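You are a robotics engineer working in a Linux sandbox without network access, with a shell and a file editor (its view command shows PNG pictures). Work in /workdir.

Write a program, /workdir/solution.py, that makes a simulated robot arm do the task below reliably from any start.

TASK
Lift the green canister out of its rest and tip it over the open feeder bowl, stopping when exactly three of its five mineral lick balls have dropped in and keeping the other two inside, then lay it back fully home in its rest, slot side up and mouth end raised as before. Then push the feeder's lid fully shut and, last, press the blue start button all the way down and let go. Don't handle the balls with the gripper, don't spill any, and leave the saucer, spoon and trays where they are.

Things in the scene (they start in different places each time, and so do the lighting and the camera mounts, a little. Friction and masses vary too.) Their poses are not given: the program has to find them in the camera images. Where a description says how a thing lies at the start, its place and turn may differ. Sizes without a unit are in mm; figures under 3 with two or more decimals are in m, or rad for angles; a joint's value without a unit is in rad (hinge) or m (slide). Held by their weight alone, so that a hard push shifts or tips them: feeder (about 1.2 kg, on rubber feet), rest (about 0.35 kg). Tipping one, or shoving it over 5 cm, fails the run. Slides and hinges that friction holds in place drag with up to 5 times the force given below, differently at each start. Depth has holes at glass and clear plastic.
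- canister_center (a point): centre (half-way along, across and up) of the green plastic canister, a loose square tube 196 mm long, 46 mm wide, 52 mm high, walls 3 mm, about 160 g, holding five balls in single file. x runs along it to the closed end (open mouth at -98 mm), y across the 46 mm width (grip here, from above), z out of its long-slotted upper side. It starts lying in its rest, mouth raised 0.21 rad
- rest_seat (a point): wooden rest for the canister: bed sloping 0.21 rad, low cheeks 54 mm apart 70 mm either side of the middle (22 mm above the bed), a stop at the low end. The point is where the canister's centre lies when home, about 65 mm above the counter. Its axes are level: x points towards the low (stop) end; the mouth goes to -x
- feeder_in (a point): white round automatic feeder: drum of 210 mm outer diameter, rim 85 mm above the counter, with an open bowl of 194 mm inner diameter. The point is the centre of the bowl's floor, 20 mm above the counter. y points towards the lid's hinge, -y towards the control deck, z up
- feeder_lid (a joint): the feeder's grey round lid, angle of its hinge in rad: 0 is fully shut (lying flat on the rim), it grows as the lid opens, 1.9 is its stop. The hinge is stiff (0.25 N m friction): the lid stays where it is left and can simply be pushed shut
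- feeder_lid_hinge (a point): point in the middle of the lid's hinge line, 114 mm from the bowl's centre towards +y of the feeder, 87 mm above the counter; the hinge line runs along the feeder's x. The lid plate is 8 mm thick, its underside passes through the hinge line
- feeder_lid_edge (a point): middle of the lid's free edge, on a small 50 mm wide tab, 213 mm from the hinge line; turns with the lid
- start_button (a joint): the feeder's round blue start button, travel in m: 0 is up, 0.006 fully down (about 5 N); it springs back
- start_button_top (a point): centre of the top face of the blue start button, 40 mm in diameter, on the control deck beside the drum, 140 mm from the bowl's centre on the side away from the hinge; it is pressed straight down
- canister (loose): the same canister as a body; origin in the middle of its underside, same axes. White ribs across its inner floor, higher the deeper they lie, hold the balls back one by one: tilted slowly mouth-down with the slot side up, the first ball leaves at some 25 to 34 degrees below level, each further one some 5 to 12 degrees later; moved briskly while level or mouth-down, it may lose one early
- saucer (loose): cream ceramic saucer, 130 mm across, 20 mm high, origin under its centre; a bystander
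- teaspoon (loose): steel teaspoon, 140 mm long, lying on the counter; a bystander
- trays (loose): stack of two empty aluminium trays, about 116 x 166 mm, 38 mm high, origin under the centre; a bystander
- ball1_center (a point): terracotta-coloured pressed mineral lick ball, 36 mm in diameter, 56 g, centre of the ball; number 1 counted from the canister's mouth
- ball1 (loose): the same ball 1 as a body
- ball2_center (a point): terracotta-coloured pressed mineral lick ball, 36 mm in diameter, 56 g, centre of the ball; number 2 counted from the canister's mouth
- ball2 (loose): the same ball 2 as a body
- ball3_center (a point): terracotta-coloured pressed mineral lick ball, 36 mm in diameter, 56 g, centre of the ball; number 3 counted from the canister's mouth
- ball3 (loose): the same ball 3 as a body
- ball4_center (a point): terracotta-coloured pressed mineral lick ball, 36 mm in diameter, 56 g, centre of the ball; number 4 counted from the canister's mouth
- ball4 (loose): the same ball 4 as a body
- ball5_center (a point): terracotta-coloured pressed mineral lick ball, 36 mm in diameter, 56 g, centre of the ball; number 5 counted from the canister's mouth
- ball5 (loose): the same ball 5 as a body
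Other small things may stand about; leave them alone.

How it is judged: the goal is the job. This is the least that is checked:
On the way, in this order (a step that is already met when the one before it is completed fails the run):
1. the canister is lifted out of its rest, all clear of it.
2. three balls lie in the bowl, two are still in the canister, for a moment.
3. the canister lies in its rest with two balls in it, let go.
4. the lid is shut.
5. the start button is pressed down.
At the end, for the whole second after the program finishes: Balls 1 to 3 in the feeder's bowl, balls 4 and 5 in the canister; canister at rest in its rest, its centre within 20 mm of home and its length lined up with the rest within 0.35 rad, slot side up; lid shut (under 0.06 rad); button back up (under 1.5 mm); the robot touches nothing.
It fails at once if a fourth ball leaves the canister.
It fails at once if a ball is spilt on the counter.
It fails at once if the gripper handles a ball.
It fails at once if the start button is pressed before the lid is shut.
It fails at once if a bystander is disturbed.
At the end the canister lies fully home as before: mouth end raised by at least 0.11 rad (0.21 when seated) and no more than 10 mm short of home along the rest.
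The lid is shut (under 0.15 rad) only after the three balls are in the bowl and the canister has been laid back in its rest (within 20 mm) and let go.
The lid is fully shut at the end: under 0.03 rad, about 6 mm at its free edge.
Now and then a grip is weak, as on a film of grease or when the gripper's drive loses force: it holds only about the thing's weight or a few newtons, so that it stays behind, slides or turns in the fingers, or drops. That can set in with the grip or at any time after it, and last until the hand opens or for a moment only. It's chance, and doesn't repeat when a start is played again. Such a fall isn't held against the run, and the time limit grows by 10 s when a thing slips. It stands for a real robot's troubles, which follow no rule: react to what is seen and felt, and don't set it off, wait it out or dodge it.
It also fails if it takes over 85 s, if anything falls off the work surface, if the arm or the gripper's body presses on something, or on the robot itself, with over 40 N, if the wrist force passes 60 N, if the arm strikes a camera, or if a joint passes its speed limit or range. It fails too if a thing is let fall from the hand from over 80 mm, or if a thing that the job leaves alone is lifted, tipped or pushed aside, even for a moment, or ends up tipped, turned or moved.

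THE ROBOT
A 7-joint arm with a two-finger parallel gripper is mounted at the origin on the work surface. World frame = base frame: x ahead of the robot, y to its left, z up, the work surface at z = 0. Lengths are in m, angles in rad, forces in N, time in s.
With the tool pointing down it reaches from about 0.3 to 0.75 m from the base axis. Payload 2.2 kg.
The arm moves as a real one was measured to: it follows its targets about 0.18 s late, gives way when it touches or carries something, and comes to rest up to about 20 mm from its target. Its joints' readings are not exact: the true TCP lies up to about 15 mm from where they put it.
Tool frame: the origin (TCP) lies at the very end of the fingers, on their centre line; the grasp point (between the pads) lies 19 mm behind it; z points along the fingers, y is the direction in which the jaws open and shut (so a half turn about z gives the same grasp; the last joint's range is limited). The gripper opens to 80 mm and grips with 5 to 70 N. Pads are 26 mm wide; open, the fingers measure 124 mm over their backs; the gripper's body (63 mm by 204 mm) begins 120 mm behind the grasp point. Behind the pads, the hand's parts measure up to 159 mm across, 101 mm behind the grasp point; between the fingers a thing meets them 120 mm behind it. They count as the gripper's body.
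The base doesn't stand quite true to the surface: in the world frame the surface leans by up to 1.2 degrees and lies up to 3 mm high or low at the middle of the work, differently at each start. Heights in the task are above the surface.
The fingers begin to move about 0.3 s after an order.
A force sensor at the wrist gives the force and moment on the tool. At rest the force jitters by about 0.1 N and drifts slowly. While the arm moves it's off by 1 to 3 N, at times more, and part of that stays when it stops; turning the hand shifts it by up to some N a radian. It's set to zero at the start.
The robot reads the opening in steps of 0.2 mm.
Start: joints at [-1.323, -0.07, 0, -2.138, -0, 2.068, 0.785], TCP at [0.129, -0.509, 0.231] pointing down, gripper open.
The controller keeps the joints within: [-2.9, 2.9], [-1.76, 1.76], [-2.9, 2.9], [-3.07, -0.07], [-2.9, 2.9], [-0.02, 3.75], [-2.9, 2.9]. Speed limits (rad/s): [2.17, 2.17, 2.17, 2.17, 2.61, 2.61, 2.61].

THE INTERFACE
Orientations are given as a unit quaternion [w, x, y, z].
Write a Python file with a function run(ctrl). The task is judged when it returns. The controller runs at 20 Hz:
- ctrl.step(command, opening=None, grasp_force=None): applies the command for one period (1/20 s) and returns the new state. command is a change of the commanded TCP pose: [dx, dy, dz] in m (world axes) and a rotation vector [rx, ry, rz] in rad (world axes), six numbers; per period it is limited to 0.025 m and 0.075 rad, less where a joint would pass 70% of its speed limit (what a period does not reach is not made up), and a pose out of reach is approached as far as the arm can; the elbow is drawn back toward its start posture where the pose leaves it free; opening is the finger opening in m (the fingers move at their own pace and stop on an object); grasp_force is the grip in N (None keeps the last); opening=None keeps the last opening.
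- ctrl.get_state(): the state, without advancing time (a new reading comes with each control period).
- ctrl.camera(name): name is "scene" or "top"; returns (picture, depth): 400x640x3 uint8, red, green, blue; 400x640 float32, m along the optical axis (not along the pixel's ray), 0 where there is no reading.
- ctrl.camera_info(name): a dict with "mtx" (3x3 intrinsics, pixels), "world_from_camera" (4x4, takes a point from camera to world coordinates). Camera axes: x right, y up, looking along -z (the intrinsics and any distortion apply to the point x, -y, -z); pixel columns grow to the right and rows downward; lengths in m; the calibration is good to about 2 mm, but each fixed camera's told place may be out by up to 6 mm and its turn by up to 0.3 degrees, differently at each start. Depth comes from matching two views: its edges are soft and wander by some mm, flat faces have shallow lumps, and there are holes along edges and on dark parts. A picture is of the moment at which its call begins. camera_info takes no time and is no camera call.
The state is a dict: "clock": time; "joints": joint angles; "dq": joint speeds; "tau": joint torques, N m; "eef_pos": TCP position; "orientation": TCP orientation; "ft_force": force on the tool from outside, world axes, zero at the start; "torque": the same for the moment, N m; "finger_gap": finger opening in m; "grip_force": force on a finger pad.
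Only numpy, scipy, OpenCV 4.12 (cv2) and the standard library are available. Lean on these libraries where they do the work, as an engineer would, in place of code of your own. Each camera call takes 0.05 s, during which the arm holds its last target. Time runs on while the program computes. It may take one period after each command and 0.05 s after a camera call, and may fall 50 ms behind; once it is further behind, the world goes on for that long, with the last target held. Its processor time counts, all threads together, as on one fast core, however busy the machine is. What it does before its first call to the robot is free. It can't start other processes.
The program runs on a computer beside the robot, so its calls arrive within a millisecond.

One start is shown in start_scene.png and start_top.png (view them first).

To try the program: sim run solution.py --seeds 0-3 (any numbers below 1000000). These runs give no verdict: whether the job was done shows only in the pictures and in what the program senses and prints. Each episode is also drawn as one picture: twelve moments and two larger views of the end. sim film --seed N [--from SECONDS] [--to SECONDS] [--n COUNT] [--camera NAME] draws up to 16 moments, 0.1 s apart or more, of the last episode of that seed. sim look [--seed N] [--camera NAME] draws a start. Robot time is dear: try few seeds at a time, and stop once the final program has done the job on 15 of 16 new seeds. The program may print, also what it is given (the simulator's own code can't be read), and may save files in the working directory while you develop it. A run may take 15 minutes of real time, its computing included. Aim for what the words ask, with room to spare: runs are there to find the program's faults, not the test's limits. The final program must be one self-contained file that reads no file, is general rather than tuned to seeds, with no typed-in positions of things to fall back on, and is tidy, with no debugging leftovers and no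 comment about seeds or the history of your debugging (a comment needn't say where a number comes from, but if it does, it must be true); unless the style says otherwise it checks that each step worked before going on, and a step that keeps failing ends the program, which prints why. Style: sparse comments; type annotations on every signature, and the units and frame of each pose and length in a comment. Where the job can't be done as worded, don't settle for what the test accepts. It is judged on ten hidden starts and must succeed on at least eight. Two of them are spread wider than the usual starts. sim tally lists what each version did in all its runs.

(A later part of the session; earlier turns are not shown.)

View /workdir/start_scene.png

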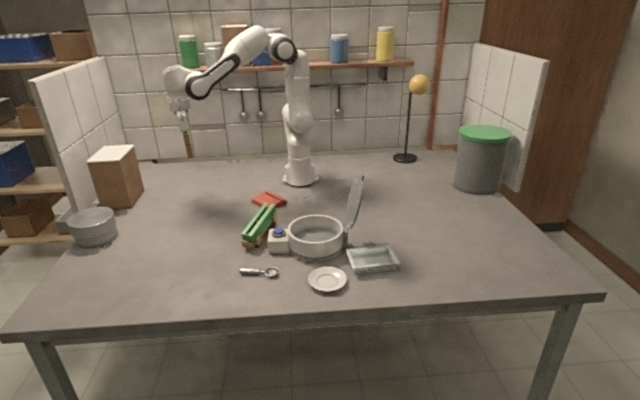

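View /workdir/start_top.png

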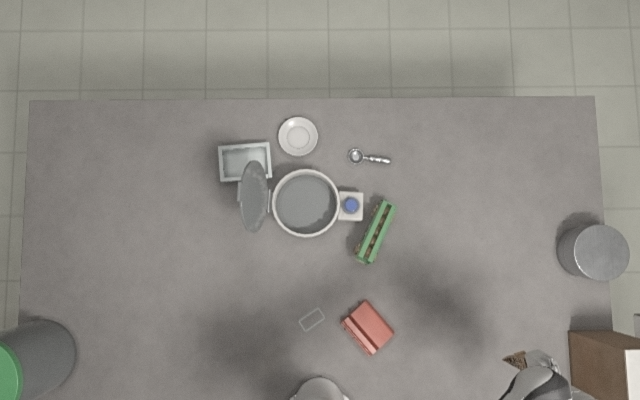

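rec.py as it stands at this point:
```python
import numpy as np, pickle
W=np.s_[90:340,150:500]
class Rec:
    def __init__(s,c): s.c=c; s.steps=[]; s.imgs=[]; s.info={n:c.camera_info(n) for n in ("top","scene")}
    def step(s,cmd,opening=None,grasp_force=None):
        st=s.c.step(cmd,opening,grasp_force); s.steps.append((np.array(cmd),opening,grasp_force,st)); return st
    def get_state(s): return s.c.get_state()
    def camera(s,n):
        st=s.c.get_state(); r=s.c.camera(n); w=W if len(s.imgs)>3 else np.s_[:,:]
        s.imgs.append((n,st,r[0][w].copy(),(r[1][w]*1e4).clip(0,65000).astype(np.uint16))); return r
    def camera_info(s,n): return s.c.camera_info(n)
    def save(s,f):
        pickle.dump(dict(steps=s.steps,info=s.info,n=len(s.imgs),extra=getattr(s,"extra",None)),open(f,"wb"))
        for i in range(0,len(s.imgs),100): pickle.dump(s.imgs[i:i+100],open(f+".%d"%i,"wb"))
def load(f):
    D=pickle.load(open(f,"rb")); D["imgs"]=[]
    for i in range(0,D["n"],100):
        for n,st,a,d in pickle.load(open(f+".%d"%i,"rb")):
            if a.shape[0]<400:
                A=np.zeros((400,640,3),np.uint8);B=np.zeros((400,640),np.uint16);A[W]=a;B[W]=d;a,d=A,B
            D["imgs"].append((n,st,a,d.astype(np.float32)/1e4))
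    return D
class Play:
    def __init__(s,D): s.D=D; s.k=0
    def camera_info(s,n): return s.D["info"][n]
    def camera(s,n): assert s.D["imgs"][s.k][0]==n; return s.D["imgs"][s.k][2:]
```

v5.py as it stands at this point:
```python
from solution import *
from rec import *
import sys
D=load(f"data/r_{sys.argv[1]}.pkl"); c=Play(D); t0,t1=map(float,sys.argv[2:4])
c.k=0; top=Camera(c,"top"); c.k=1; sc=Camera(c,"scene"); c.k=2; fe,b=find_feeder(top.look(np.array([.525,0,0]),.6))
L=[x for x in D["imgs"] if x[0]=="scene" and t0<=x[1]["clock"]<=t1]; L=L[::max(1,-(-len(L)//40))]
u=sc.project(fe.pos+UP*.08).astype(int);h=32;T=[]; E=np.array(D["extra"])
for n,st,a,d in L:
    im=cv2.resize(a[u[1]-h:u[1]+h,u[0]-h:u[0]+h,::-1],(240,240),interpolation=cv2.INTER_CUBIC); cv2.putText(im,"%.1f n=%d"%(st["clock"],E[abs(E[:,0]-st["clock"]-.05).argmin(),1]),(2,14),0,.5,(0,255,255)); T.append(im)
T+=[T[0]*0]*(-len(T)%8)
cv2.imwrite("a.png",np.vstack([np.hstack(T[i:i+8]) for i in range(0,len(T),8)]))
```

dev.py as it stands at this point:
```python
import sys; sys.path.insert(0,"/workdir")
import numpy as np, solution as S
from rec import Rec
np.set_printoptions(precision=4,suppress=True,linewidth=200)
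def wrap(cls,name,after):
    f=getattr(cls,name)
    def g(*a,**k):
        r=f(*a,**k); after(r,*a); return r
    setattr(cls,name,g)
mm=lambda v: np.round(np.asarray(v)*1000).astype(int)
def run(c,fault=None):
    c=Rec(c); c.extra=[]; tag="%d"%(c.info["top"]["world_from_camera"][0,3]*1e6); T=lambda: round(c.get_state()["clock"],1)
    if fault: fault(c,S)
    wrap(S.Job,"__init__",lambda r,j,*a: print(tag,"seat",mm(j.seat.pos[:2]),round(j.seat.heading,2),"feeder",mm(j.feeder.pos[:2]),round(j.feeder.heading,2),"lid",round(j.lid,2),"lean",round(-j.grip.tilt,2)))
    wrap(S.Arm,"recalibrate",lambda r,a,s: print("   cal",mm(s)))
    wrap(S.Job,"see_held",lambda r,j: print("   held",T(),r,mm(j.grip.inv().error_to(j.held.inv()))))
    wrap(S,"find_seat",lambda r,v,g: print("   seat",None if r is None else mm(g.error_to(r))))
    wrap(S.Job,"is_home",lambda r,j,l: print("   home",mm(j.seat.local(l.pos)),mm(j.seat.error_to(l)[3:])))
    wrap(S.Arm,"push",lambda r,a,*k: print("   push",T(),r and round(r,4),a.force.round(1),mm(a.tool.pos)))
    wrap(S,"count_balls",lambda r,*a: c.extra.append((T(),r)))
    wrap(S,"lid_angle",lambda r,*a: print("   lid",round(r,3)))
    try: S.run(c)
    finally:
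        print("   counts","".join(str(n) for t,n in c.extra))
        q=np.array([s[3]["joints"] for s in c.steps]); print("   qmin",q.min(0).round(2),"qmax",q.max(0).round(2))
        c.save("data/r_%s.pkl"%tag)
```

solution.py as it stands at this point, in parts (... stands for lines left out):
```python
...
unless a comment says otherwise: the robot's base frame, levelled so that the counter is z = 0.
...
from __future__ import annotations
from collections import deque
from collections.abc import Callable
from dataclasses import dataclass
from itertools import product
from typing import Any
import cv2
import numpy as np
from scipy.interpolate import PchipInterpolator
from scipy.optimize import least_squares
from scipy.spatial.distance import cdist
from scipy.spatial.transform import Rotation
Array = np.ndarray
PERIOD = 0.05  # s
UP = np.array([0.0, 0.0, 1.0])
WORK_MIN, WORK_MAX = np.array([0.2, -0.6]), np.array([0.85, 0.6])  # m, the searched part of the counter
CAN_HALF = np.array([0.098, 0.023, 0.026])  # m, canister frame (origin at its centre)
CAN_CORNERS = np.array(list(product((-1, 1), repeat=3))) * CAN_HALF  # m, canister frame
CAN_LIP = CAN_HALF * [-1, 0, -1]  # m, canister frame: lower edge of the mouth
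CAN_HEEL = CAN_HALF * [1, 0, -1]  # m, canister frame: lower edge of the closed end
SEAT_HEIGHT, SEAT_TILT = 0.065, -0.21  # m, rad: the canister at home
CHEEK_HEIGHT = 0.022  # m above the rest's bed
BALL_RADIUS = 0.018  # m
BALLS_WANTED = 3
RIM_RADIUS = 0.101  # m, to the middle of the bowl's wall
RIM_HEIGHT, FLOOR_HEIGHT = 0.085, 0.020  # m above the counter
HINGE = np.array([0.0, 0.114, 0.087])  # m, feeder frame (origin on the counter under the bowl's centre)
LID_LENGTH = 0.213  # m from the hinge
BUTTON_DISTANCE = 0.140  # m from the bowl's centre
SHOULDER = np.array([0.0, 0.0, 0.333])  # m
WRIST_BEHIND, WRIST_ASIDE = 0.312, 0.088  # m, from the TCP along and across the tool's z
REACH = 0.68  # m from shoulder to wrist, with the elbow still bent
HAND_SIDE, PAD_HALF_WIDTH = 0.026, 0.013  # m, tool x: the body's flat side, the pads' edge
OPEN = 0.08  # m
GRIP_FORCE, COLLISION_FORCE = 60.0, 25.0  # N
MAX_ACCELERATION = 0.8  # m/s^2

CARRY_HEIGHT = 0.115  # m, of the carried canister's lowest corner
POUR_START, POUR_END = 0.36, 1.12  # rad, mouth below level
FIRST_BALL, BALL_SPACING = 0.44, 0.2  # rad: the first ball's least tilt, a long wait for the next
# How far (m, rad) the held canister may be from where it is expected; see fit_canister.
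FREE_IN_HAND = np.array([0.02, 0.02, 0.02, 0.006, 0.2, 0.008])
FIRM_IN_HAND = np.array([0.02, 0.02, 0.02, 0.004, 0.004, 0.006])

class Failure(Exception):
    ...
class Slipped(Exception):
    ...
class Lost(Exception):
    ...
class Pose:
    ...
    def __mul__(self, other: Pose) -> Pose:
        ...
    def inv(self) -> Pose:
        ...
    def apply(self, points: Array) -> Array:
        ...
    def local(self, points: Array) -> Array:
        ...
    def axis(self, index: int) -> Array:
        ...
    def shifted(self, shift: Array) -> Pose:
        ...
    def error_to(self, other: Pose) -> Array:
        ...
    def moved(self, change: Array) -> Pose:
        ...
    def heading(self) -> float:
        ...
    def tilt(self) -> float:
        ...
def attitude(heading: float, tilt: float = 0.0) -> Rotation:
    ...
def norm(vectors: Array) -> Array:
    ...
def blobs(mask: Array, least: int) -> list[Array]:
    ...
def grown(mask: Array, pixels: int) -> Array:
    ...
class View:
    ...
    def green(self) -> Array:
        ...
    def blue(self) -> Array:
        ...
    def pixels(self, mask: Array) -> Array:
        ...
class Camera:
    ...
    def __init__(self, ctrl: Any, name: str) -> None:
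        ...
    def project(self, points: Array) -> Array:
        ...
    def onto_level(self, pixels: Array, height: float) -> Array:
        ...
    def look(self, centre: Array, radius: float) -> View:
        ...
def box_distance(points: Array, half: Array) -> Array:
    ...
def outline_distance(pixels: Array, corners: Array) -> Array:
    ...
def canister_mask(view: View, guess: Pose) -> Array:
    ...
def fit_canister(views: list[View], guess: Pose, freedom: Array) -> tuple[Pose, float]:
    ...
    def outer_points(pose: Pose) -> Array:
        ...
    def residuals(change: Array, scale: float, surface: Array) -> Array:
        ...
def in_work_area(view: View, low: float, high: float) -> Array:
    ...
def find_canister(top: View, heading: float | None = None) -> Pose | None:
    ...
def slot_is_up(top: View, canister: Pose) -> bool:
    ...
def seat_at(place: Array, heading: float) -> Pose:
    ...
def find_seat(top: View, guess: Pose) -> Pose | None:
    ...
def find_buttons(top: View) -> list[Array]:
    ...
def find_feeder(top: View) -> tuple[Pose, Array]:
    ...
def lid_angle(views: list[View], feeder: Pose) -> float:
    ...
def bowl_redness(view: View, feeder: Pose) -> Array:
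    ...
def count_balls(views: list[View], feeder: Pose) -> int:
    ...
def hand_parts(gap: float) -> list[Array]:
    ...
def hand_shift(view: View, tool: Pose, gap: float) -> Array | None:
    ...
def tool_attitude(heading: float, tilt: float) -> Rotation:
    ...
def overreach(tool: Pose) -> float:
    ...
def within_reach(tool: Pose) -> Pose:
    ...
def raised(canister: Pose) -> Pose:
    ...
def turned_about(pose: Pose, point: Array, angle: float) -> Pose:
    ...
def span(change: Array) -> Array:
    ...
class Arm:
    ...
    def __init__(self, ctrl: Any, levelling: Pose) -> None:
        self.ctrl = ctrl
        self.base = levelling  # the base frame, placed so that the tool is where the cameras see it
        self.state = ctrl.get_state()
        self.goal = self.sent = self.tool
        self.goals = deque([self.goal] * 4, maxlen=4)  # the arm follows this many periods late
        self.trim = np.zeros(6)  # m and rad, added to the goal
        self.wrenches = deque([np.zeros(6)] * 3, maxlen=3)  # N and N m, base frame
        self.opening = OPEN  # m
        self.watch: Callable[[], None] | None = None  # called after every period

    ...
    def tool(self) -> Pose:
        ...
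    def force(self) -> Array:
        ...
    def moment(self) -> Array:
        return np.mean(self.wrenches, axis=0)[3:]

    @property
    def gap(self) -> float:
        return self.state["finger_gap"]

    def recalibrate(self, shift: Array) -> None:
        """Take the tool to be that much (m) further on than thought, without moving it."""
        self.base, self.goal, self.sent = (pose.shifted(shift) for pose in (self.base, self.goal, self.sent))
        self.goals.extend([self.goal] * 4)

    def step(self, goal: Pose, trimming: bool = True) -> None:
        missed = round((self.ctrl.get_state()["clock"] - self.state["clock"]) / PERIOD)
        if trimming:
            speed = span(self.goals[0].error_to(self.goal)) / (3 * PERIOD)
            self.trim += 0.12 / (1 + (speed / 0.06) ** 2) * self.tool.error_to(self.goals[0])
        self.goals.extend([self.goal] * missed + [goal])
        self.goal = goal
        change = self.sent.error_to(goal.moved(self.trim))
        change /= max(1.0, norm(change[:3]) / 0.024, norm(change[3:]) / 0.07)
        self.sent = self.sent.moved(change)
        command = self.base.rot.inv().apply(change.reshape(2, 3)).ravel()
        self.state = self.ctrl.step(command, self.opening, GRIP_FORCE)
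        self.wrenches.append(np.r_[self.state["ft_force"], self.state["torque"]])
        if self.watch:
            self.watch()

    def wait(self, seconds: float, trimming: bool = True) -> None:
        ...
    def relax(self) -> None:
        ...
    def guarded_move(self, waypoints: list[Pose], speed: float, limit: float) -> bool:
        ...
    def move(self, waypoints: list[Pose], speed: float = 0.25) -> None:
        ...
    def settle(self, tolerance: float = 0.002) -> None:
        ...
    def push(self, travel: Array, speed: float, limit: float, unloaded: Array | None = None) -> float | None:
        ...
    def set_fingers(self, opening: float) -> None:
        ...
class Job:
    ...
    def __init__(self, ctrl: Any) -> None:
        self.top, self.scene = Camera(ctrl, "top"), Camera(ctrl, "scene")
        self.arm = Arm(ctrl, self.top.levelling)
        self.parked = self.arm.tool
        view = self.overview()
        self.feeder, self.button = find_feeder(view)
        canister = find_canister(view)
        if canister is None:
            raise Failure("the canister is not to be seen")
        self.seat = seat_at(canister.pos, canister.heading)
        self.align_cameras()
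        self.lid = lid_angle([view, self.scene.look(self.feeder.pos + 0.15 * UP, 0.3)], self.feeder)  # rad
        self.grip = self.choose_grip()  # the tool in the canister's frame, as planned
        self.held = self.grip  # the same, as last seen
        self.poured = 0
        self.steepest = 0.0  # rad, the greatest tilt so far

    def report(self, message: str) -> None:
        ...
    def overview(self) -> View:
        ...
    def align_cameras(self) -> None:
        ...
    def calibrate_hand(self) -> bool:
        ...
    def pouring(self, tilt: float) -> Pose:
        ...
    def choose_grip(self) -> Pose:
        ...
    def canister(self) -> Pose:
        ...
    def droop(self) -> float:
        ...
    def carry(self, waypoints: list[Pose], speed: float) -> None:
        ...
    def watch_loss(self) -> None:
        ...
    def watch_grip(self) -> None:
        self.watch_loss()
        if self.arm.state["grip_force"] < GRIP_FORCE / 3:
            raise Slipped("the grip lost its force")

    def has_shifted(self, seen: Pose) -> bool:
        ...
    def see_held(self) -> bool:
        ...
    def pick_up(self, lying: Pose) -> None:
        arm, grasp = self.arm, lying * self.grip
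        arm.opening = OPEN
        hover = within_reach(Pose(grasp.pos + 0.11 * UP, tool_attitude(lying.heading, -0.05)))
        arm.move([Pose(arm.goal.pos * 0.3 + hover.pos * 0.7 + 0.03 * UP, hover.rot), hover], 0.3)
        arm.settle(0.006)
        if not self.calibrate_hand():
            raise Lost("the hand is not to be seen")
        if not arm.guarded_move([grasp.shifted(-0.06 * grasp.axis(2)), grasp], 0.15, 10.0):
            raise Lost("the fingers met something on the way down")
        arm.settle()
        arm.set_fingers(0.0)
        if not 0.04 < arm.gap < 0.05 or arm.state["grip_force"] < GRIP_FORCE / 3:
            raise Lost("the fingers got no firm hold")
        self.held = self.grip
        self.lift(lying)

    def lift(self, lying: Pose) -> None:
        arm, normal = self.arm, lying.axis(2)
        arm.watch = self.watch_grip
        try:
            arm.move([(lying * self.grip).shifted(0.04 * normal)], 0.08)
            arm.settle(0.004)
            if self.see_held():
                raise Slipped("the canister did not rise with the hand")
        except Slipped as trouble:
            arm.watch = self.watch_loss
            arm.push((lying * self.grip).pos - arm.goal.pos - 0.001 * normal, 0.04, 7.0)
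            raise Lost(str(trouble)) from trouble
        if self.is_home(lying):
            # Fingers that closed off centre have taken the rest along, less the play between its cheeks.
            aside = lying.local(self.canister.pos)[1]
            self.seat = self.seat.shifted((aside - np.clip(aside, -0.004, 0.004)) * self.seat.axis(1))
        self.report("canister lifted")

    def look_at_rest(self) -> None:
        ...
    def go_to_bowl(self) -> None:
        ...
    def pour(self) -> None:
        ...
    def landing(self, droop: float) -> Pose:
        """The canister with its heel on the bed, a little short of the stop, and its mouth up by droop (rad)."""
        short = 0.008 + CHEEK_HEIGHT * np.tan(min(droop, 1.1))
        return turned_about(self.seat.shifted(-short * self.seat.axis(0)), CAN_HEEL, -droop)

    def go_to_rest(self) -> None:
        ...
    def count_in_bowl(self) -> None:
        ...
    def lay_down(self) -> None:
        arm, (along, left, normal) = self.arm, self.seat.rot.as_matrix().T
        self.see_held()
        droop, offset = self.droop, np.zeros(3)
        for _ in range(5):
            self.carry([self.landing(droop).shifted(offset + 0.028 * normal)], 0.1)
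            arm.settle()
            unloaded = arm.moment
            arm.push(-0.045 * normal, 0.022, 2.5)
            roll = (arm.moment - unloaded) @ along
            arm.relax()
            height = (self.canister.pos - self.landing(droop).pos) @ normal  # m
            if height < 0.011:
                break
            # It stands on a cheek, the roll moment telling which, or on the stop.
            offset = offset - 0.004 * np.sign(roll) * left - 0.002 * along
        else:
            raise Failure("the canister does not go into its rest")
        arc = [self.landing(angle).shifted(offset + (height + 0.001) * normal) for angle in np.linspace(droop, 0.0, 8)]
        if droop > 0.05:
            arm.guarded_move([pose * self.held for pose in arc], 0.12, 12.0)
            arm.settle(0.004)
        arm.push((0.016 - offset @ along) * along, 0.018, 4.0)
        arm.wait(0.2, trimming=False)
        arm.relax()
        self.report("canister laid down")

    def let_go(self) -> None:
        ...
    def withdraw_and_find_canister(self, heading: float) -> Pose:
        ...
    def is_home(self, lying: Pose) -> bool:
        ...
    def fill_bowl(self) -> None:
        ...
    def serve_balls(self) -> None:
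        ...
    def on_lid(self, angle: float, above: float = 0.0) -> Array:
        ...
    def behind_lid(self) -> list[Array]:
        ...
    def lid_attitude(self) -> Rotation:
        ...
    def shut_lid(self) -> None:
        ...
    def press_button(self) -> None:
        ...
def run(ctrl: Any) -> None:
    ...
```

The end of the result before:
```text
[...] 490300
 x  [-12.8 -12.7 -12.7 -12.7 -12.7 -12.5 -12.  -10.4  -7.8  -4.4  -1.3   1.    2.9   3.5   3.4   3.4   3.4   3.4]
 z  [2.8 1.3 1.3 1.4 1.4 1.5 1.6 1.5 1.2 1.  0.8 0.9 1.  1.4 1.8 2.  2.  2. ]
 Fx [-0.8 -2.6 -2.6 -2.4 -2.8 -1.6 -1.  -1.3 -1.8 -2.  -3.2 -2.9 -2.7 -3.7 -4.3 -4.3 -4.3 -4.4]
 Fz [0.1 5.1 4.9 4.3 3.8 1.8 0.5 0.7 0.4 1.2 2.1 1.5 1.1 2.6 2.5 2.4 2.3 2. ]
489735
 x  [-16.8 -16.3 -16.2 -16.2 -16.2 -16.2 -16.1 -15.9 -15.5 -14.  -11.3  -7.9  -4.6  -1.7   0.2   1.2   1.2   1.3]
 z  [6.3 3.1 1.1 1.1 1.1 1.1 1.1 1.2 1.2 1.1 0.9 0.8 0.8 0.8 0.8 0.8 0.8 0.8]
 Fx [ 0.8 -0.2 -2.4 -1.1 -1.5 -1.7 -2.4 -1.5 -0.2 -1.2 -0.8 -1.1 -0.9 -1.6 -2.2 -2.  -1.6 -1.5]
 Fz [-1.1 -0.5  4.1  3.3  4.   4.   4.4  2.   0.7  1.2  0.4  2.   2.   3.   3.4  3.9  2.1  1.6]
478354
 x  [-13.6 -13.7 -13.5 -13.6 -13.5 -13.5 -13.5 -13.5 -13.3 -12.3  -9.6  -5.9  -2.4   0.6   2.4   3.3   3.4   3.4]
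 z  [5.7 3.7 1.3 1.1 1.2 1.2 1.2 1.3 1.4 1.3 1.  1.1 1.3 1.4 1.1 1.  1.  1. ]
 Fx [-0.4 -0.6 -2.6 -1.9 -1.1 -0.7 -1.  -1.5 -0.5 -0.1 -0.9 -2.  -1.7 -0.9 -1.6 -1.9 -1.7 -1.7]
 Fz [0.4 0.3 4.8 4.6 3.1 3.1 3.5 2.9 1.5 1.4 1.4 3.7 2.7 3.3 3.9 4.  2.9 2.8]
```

```bash
cd /workdir; python3 - <<'E'
from rec import *
import glob,pickle
for f in glob.glob("data/r_*.pkl"):
    S=[s[3] for s in pickle.load(open(f,"rb"))["steps"] if s[1]==0.0]
    L=[(round(s["clock"],2),round(s["grip_force"],1),round(s["finger_gap"]*1000,1)) for i,s in enumerate(S) if i>5 and .04<S[i-3]["finger_gap"]<.047 and s["finger_gap"]>.04 and s["grip_force"]<57 and S[i-12]["grip_force"]>50]
    if L: print(f,L)
E
```

```text
data/r_490300.pkl [(36.35, 0.0, 80.0), (36.4, 0.0, 80.0), (36.45, 0.0, 80.0)]
data/r_468011.pkl [(37.35, 0.0, 80.0), (37.4, 0.0, 80.0), (37.45, 0.0, 80.0)]
data/r_528343.pkl [(15.9, 0.0, 80.0), (15.95, 0.0, 80.0), (46.5, 0.0, 80.0), (46.55, 0.0, 80.0), (46.6, 0.0, 80.0)]
data/r_468949.pkl [(35.75, 0.0, 80.0), (35.8, 0.0, 80.0), (35.85, 0.0, 80.0)]
data/r_473439.pkl [(37.46, 0.0, 80.0), (37.51, 0.0, 80.0), (37.56, 0.0, 80.0)]
data/r_522060.pkl [(35.8, 0.0, 80.0), (35.85, 0.0, 80.0), (35.9, 0.0, 80.0)]
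data/r_500619.pkl [(11.05, 33.6, 44.3), (36.75, 0.0, 80.0), (36.8, 0.0, 80.0), (36.85, 0.0, 80.0)]
data/r_478354.pkl [(32.2, 0.0, 80.0), (32.25, 0.0, 80.0), (32.3, 0.0, 80.0)]
data/r_489735.pkl [(34.85, 0.0, 80.0), (34.9, 0.0, 80.0), (34.95, 0.0, 80.0)]
data/r_527356.pkl [(39.4, 0.0, 80.0), (39.45, 0.0, 80.0), (39.5, 0.0, 80.0), (53.05, 0.0, 80.0), (53.1, 0.0, 80.0), (53.15, 0.0, 80.0)]
data/r_494475.pkl [(42.3, 0.0, 80.0), (42.35, 0.0, 80.0), (42.4, 0.0, 80.0)]
data/r_474265.pkl [(35.1, 0.0, 80.0), (35.15, 0.0, 80.0), (35.2, 0.0, 80.0)]
data/r_513223.pkl [(15.35, 0.0, 80.0), (15.4, 0.0, 80.0), (43.7, 0.0, 80.0), (43.75, 0.0, 80.0), (43.8, 0.0, 80.0)]
```

```bash
cd /workdir; python3 - <<'E'
s=open("solution.py").read()
def rep(a,b):
    global s
    assert s.count(a)==1,(s.count(a),a); s=s.replace(a,b)
def between(a,b,new):
    global s
    i=s.index(a); j=s.index(b,i); s=s[:i]+new+s[j:]
rep("        self.opening = OPEN  # m\n","        self.pad_forces = deque([0.0] * 3, maxlen=3)  # N\n        self.opening = OPEN  # m\n")
rep("        if self.watch:\n","        self.pad_forces.append(self.state[\"grip_force\"])\n        if self.watch:\n")
rep("    def recalibrate(","""    @property
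    def squeezing(self) -> bool:
        return max(self.pad_forces) > 0.7 * GRIP_FORCE

    def recalibrate(""")
rep('if self.arm.state["grip_force"] < GRIP_FORCE / 3:','if not self.arm.squeezing:')
rep('        if not 0.04 < arm.gap < 0.05 or arm.state["grip_force"] < GRIP_FORCE / 3:\n            raise Lost("the fingers got no firm hold")','        if not 0.04 < arm.gap < 0.05:\n            raise Lost("the fingers did not close on the canister")')
rep("        self.poured = 0\n","        self.sight_error = 0.0  # m, how much too far along its x the held canister is seen over the rest\n        self.poured = 0\n")
between("        if self.is_home(lying):\n            # Fingers","        self.report(\"canister lifted",'''        self.sight_error, aside, _ = (arm.tool * self.grip.inv()).local(self.canister.pos)
        if self.is_home(lying):
            # Fingers that closed off centre have taken the rest along, less the play between its cheeks.
            self.seat = self.seat.shifted((aside - np.clip(aside, -0.004, 0.004)) * self.seat.axis(1))
''')
rep("short = 0.008 + CHEEK_HEIGHT * np.tan(min(droop, 1.1))","short = STOP_GAP + CHEEK_HEIGHT * np.tan(min(droop, 1.1)) - self.sight_error")
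rep("CARRY_HEIGHT =","STOP_GAP = 0.007  # m, left before the rest's stop when setting down\nCARRY_HEIGHT =")
between("        arc = [self.landing(angle)","        self.report(\"canister laid",'''
        # Lower the mouth if it stands high, then slide down the bed to a little beyond the stop.
        offset = offset + (height + 0.0015) * normal
        poses = [self.landing(angle).shifted(offset) for angle in np.linspace(droop, 0.0, int(droop / 0.1) + 1)]
        poses.append(self.landing(0.0).shifted(offset + (STOP_GAP + 0.005 - offset @ along) * along))
        if arm.guarded_move([pose * self.held for pose in poses], 0.08, 12.0):
            arm.settle()
        arm.relax()
''')
open("solution.py","w").write(s)
E
cat > faults.py <<'E'
import sys; sys.path.insert(0,"/workdir")
import dev
def make(phase,delay,opening,duration,hide):
    def fault(c,S):
        st=dict(t0=None,done=False); f=getattr(S.Job,phase)
        def g(*a,**k):
            if st["t0"] is None: st["t0"]=c.get_state()["clock"]+delay; print("FAULT at",round(st["t0"],1))
            return f(*a,**k)
        setattr(S.Job,phase,g); step=c.step
        def s2(cmd,op=None,gf=None):
            t=c.get_state()["clock"]; on=st["t0"] is not None and not st["done"] and t>=st["t0"]
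            if on and (op>0.05 or t>st["t0"]+duration): st["done"]=True; on=False
            r=dict(step(cmd,opening if on else op,5 if on else gf))
            if on and round(t*20)%10==0: print("      f",round(t,1),round(r["grip_force"],1),round(r["finger_gap"]*1000,1))
            if hide and st["t0"] is not None and t>=st["t0"] and (on or t<st["t0"]+duration+.6) and op==0: r["grip_force"]=60.
            return r
        c.step=s2
    return lambda c: dev.run(c,fault)
E
mk(){ printf 'import sys; sys.path.insert(0,"/workdir")\nimport faults\nrun=faults.make(%s)\n' "$2" > $1.py; }
mk fa '"pour",5.5,0.0,99,True'; mk fb '"go_to_bowl",1.5,0.0,99,False'
sim run fa.py --seeds 16 | grep -v -e "   lid" -e printed -e counts;  sim run fb.py --seeds 17 | grep -v -e "   lid" -e printed -e counts
```

```text
seed 16: ran (28.08 s, 0.08 s of it while the program computed)
  peaks (forces smoothed over 0.04 s; joint_speed as a share of its limit): {'wrist_N': 5.8, 'joint_speed': 0.64}
    486876 seat [ 592 -156] -0.47 feeder [561 227] -0.06 lid 1.73 lean 0.25
       cal [-9  1  1]
       held 7.5 False [ 2 -7 -3 -1 -1 -2]
       home [0 0 0] [0 0 0]
      7.3 s  canister lifted
       seat [ 1 -1  0  0  0  8]
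       held 10.8 False [-1  4  5 -3 -3  1]
    FAULT at 16.3
     14.9 s  ball 1 dropped at 31 degrees
     17.9 s  ball 2 dropped at 39 degrees
     22.4 s  ball 3 dropped at 48 degrees
          f 22.5 5.0 45.7
          f 23.0 5.0 45.7
          f 23.5 5.0 45.7
          f 24.0 5.0 45.7
          f 24.5 5.0 45.7
          f 25.0 5.0 45.7
          f 25.5 5.0 45.7
          f 26.0 5.0 45.7
     26.4 s  5 balls in the bowl
    Stopped: too many balls dropped.
       qmin [-1.32 -0.14 -0.1  -2.26 -0.78  1.42  0.61] qmax [ 0.43  0.96  0.39 -0.94  0.14  2.83  1.87]
seed 16 drawn, picture: /workdir/pics/film_30_16.png
1 run
seed 17: ran (50.9 s, 0.3 s of it while the program computed)
  peaks (forces smoothed over 0.04 s; joint_speed as a share of its limit): {'wrist_N': 22.25, 'joint_speed': 0.52}
    503750 seat [ 518 -197] -0.02 feeder [594 111] -0.05 lid 1.62 lean 0.3
       cal [-11  10   4]
       held 7.8 False [  4  -6  -1   0  -2 -16]
       home [0 0 0] [0 0 0]
      7.8 s  canister lifted
    FAULT at 9.3
      9.5 s  the grip lost its force
          f 9.5 5.0 45.7
          f 10.0 5.0 45.7
          f 10.5 5.0 45.7
          f 11.0 5.0 45.7
          f 11.5 5.0 45.7
     11.7 s  0 balls in the bowl
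       held 12.1 False [  9  -3  -1  -1  -3 -25]
          f 12.5 5.0 45.7
          f 13.0 5.0 45.7
          f 13.5 5.0 45.7
       push 14.0 0.0004 [ 1.1 -0.5 -0. ] [ 499 -196   70]
          f 14.0 5.0 45.7
          f 14.5 5.0 45.7
          f 15.0 5.0 45.7
          f 15.5 5.0 45.7
          f 16.0 5.0 45.7
       push 16.4 0.0015 [-0.2  0.3 -0.7] [ 493 -201   59]
          f 16.5 5.0 45.9
          f 17.0 5.0 45.9
     17.4 s  canister laid down
       cal [ 1  3 -2]
       held 26.6 False [ 2 -2 -1  0 -2 -6]
       home [ 6 -3 -2] [  0  -3 -11]
     26.6 s  canister lifted
       seat [ 2  0  0  0  0 11]
       held 29.8 False [ -5  -4   5  -2 -14 -12]
       held 33.4 True [ 143  -23  -33  -41 -149 -223]
     33.0 s  the canister shifted while pouring
     36.8 s  0 balls in the bowl
       held 37.3 True [  86  -18  -65  -47 -223 -205]
       push 39.5 0.0001 [-3.2  0.3 15.3] [ 409 -192   91]
       push 41.4 0.0005 [-2.5 -5.5 22. ] [ 409 -189   90]
       push 44.0 0.0014 [0.4 1.7 1.1] [ 395 -185   73]
       push 46.9 0.0028 [-0.5 -1.   0.8] [ 393 -193   74]
       push 49.5 0.0008 [-1.1 -1.3  0.3] [ 393 -187   73]
    Stopped: the canister does not go into its rest.
       qmin [-1.32 -0.14 -0.16 -2.25 -0.19  1.47  0.09] qmax [ 0.07  0.8   0.34 -1.08  0.02  2.3   1.03]
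seed 17 drawn, picture: /workdir/pics/film_31_17.png
1 run
```

```bash
cd /workdir; python3 v5.py 486876 16 23; cp a.png b.png; sed -i 's/h=32/h=int(sys.argv[4]) if len(sys.argv)>4 else 32/; s/UP\*.08/UP*.11/' v5.py; python3 v5.py 503750 29.7 37.5 40; sim film --seed 16 --from 21.5 --to 25 --n 12; sim film --seed 17 --from 29 --to 40 --n 12
```

View /workdir/b.png

View /workdir/a.png

```text
picture: /workdir/pics/part_2_16.png
picture: /workdir/pics/part_3_17.png
```

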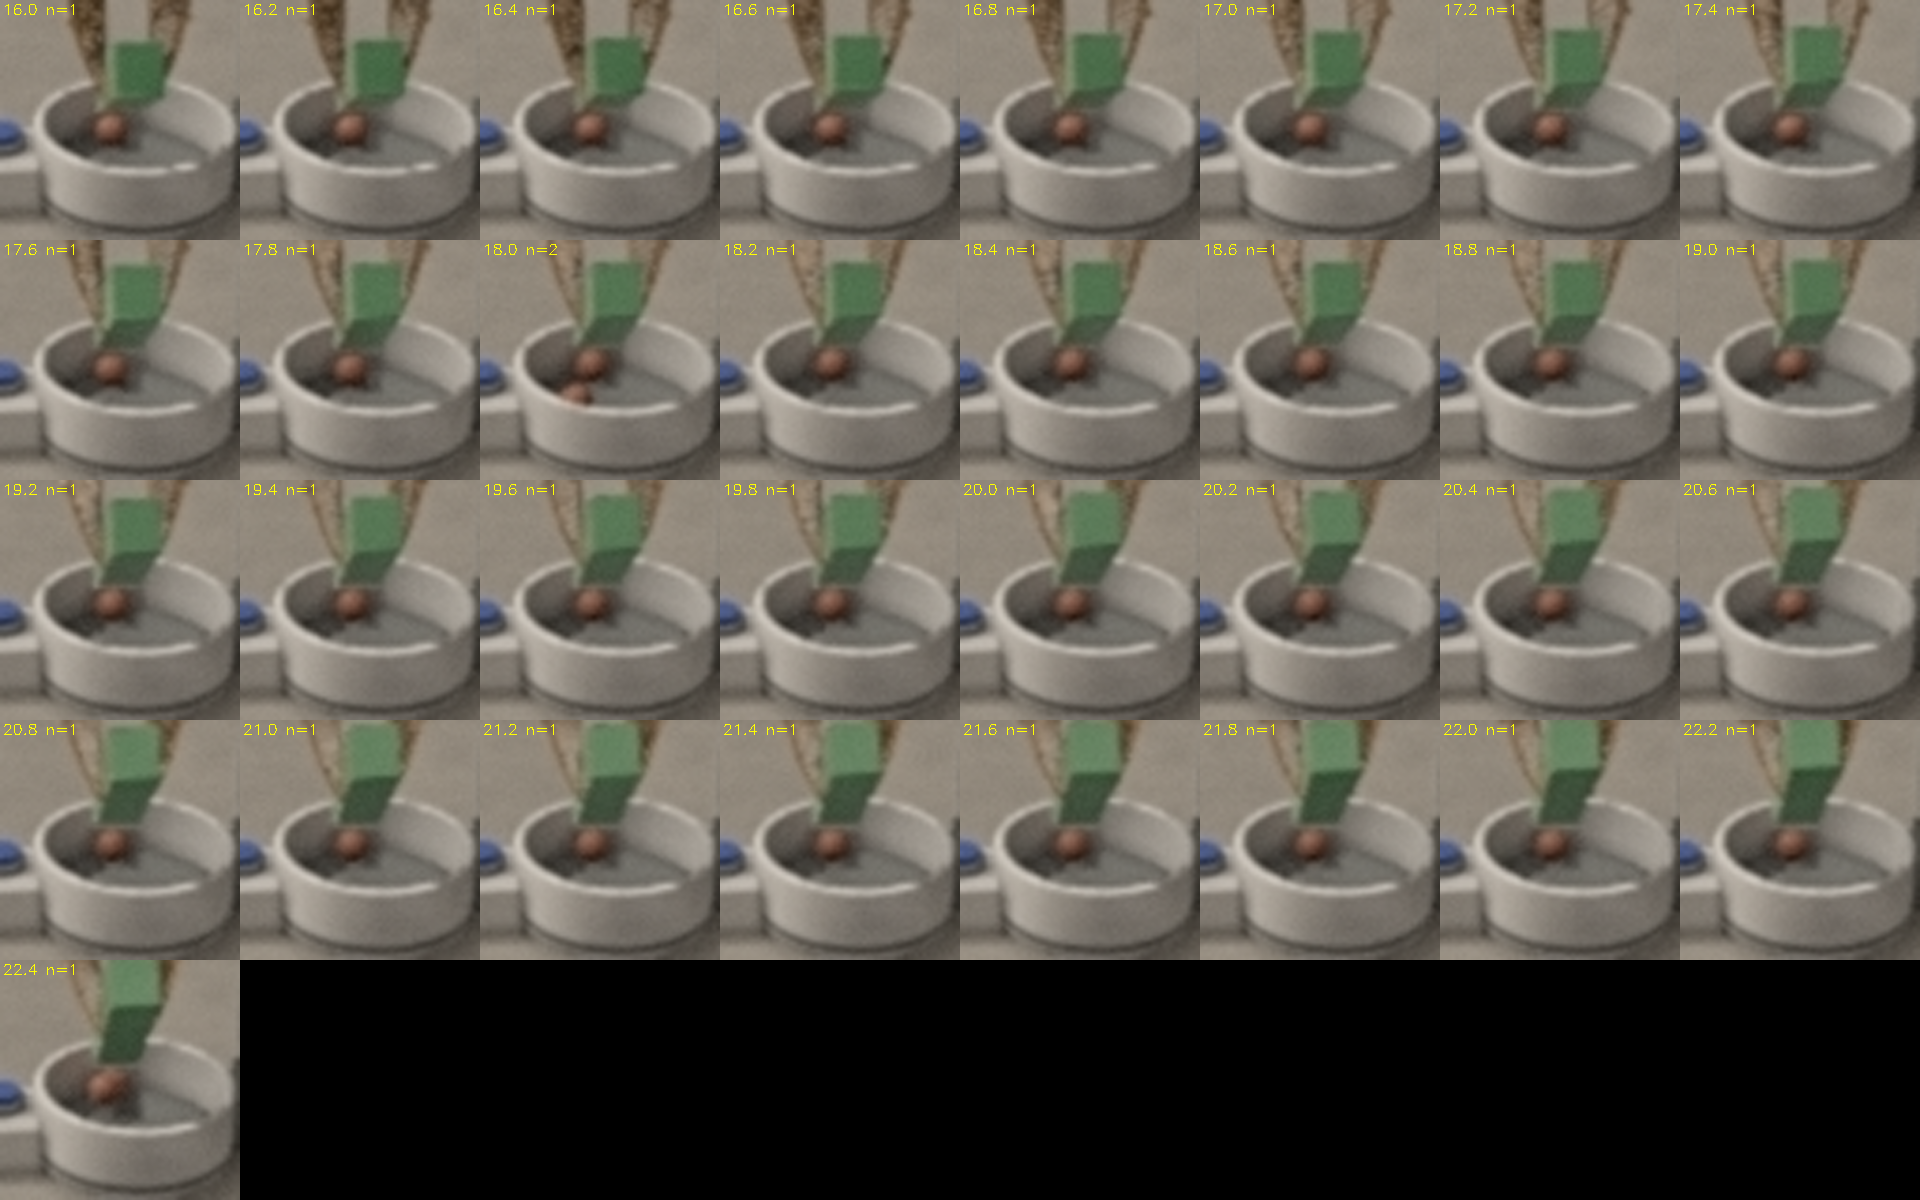

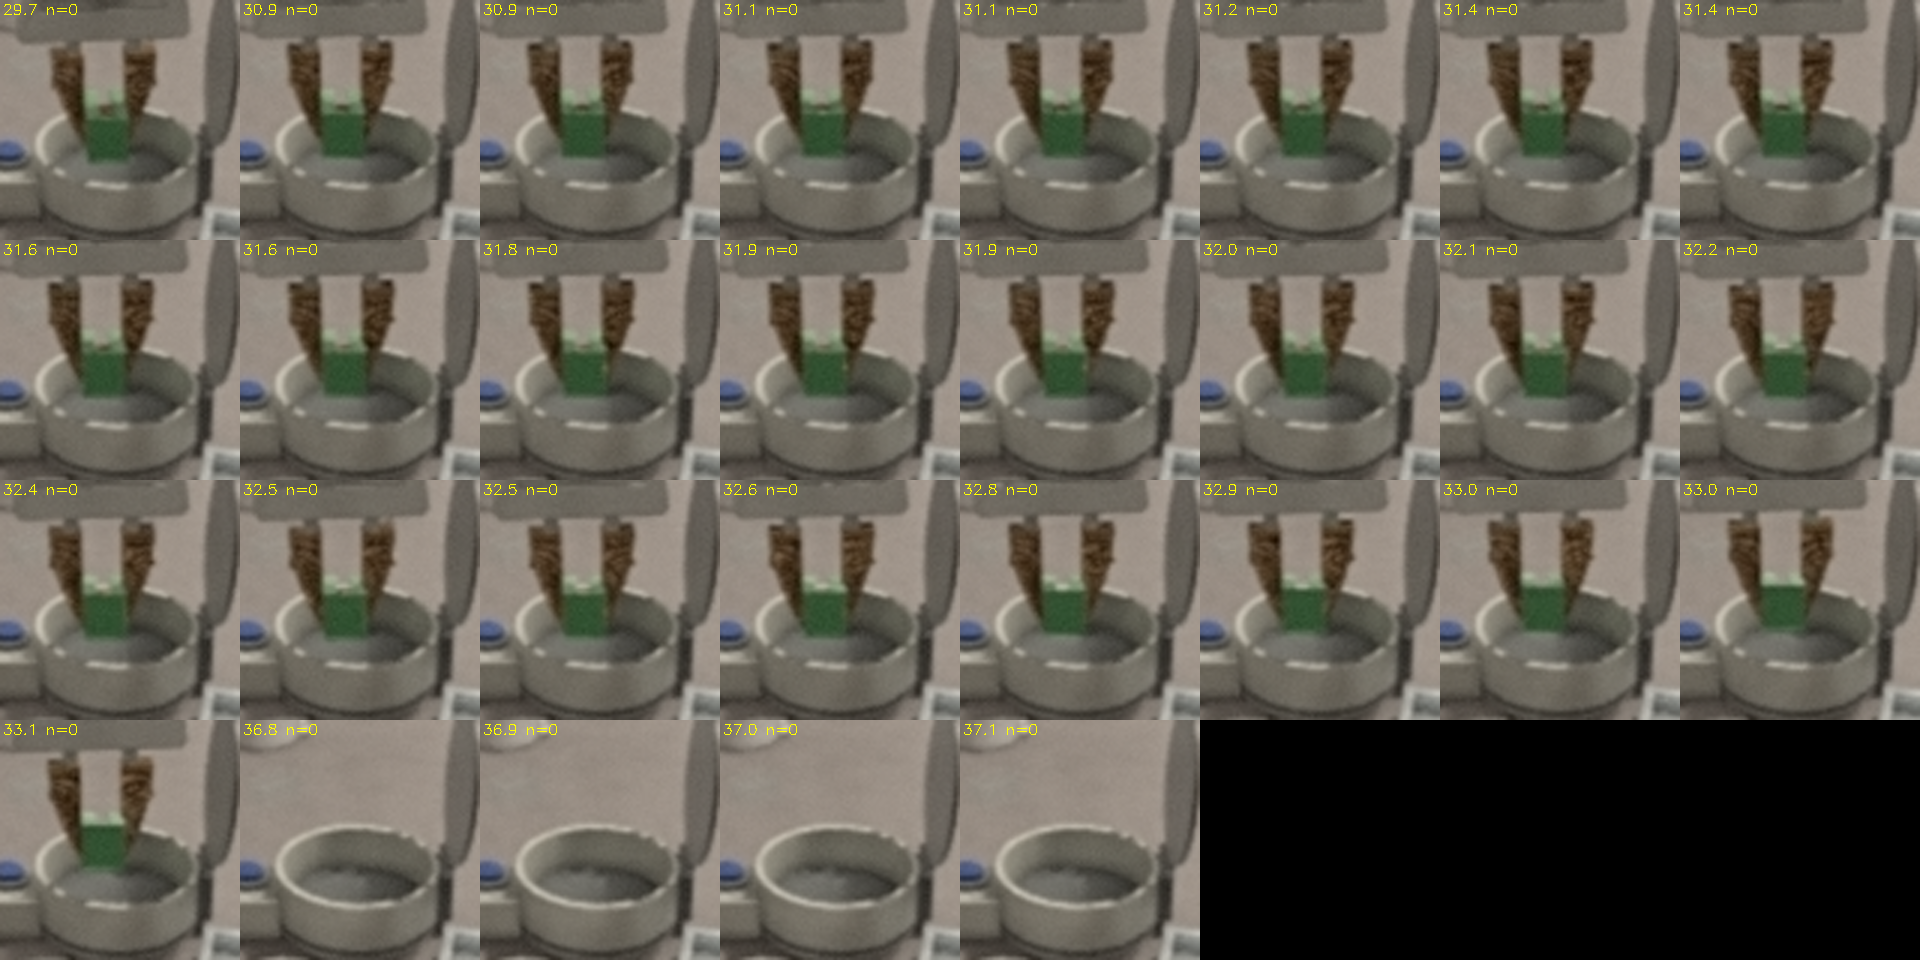

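```bash
cd /workdir; python3 v5.py 486876 21.6 23 36; cat > t7.py <<'E'
from solution import *
from rec import *
import glob
np.set_printoptions(precision=3,suppress=True,linewidth=250)
D=load("data/r_486876.pkl")
for _,_,_,s in D["steps"]:
    if 21.5<s["clock"]<23.6: print(round(s["clock"],2),s["eef_pos"]*1000,round(Pose(0,Rotation.from_quat(s["orientation"],scalar_first=True)).tilt,3),s["ft_force"],s["torque"],s["grip_force"])
T=[]
for f in sorted(glob.glob("data/r_*.pkl")):
    D=load(f); c=Play(D)
    c.k=0; top=Camera(c,"top"); c.k=1; sc=Camera(c,"scene"); c.k=2; tv=top.look(np.array([.525,0,0]),.6); fe,b=find_feeder(tv); can=find_canister(tv); c.k=3; sv=sc.look(np.array([.525,0,0]),.6)
    o=[]
    for v in (tv,sv):
        r,g,bl=np.moveaxis(v.colour,-1,0); e=g-np.maximum(r,(r+bl)/2); L=fe.local(v.points); m=(norm(L[...,:2])<.11)&(L[...,2]>.012)&(L[...,2]<.09)
        C=can.local(v.points); k=(abs(C[...,0])<.08)&(abs(abs(C[...,1])-.015)<.004)&(abs(C[...,2]-.026)<.012)
        o+=[np.percentile(e[m],[50,98]),np.percentile(e[k],[20,50])]
    print(f,*o)
E
python3 t7.py
```

View /workdir/a.png

View /workdir/pics/part_2_16.png

```text
21.6 [634.812 206.881 180.735] 0.552 [ 0.722  0.67  -2.463] [0.144 1.49  0.01 ] 4.998235926032066
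21.7 [634.521 206.895 180.993] 0.556 [ 0.804  1.026 -1.996] [0.138 1.475 0.01 ] 4.998232573270798
21.8 [634.2   206.935 181.208] 0.56 [ 0.735  0.486 -2.097] [0.126 1.508 0.015] 4.9982379376888275
21.9 [633.879 206.991 181.404] 0.564 [ 0.182  0.858 -2.198] [0.147 1.531 0.001] 4.998245760798454
22.0 [633.559 207.006 181.614] 0.568 [-0.118  0.553 -2.201] [0.126 1.533 0.004] 4.998220279812813
22.1 [633.271 207.038 181.859] 0.572 [ 0.72   0.433 -2.098] [0.134 1.513 0.016] 4.998224079608917
22.2 [633.104 207.111 182.257] 0.576 [ 0.273  0.646 -1.343] [ 0.137  1.482 -0.003] 4.998229891061783
22.3 [633.006 207.117 182.753] 0.581 [ 0.642  0.507 -1.362] [ 0.13   1.434 -0.003] 4.998350143432617
22.4 [632.835 207.233 183.332] 0.586 [ 0.407 -0.004 -2.147] [0.148 1.473 0.005] 4.998335391283035
22.5 [632.576 207.347 183.969] 0.59 [ 0.019  0.041 -2.051] [0.139 1.479 0.021] 4.998881667852402
22.55 [632.366 207.382 184.176] 0.592 [ 0.505  0.11  -2.3  ] [ 0.144  1.473 -0.006] 4.9988798797130585
22.6 [632.07  207.391 184.249] 0.592 [ 0.471  0.455 -2.263] [0.152 1.495 0.026] 4.9992386251688
22.65 [631.962 207.356 184.39 ] 0.592 [ 0.285  0.141 -1.745] [ 0.108  1.377 -0.021] 4.999498575925827
22.7 [632.027 207.398 184.733] 0.592 [ 0.4    0.584 -0.88 ] [0.135 1.315 0.016] 4.999393075704575
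22.75 [631.884 207.469 184.77 ] 0.59 [ 0.537  1.054 -0.873] [0.201 1.281 0.053] 4.999638497829437
22.8 [631.724 207.73  184.787] 0.585 [ 0.512  0.874 -0.639] [ 0.122  1.285 -0.008] 4.999634698033333
22.85 [631.272 208.234 184.531] 0.577 [ 0.845  0.075 -1.654] [ 0.058  1.4   -0.014] 4.998760968446732
22.9 [630.612 208.874 184.366] 0.566 [ 1.126  0.39  -0.645] [ 0.039  1.209 -0.066] 4.999784454703331
22.95 [629.459 208.975 183.735] 0.552 [ 0.175  0.254 -0.278] [0.065 1.195 0.004] 4.999825805425644
23.0 [628.236 208.782 183.333] 0.536 [ 0.448  0.131 -0.496] [ 0.077  1.223 -0.003] 4.999928176403046
23.05 [627.033 208.571 183.399] 0.517 [ 0.568 -0.173 -1.321] [ 0.043  1.161 -0.   ] 5.000889748334885
23.1 [625.849 208.335 184.062] 0.496 [ 0.565  0.231 -1.67 ] [ 0.075  1.108 -0.014] 4.999927282333374
23.15 [624.602 208.011 185.242] 0.474 [ 0.511  1.432 -0.757] [0.101 1.053 0.009] 5.000490322709084
23.2 [623.21  207.531 186.842] 0.451 [ 0.914  0.456 -0.427] [0.096 1.011 0.023] 4.999970868229866
23.25 [621.72  206.865 188.681] 0.426 [ 1.302  0.726 -0.442] [0.074 0.925 0.012] 4.9999599158763885
23.3 [620.257 206.174 190.483] 0.4 [ 0.371 -0.624  0.07 ] [0.099 0.89  0.012] 4.9999648332595825
23.35 [618.951 205.417 192.14 ] 0.373 [ 0.088 -0.264 -0.25 ] [ 0.084  0.841 -0.009] 4.999967738986015
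23.4 [617.778 204.71  193.477] 0.344 [ 1.264 -0.936  0.568] [0.041 0.778 0.01 ] 4.999957904219627
23.45 [616.75  204.077 194.418] 0.314 [ 1.439 -0.223  0.59 ] [0.058 0.719 0.013] 4.999957233667374
23.5 [615.905 203.501 195.055] 0.284 [ 0.875 -0.723 -0.772] [0.043 0.64  0.015] 4.9999623745679855
23.55 [615.199 203.009 195.39 ] 0.252 [ 0.104 -0.278 -1.018] [0.071 0.573 0.014] 4.99996080994606
data/r_468011.pkl [-0.005  0.   ] [0.072 0.08 ] [-0.001  0.001] [0.034 0.038]
data/r_468949.pkl [-0.01  -0.001] [0.075 0.082] [-0.     0.003] [0.088 0.093]
data/r_473439.pkl [-0.002  0.002] [0.072 0.078] [-0.002  0.002] [0.089 0.092]
data/r_474265.pkl [-0.004 -0.002] [0.036 0.042] [-0.007 -0.004] [0.075 0.082]
data/r_478354.pkl [0.003 0.005] [0.078 0.086] [0.003 0.007] [0.085 0.094]
data/r_486876.pkl [0.003 0.005] [0.078 0.083] [-0.001  0.003] [0.083 0.092]
data/r_489735.pkl [-0.002 -0.   ] [0.073 0.082] [-0.001  0.002] [0.072 0.081]
data/r_490300.pkl [0.002 0.003] [0.071 0.078] [0.003 0.004] [0.08  0.083]
data/r_494475.pkl [-0.005  0.004] [0.073 0.08 ] [0.005 0.009] [0.054 0.063]
data/r_500619.pkl [-0.005 -0.003] [0.077 0.086] [-0.006 -0.002] [0.092 0.102]
data/r_503750.pkl [0.005 0.009] [0.079 0.085] [0.011 0.016] [0.088 0.092]
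data/r_513223.pkl [0.003 0.008] [0.089 0.095] [0.006 0.01 ] [0.038 0.045]
data/r_522060.pkl [-0.005 -0.   ] [0.067 0.075] [-0.003  0.001] [0.082 0.085]
data/r_527356.pkl [-0.008 -0.004] [0.062 0.071] [-0.004 -0.002] [0.06  0.065]
data/r_528343.pkl [0.002 0.004] [0.069 0.079] [0.002 0.004] [0.069 0.074]
```

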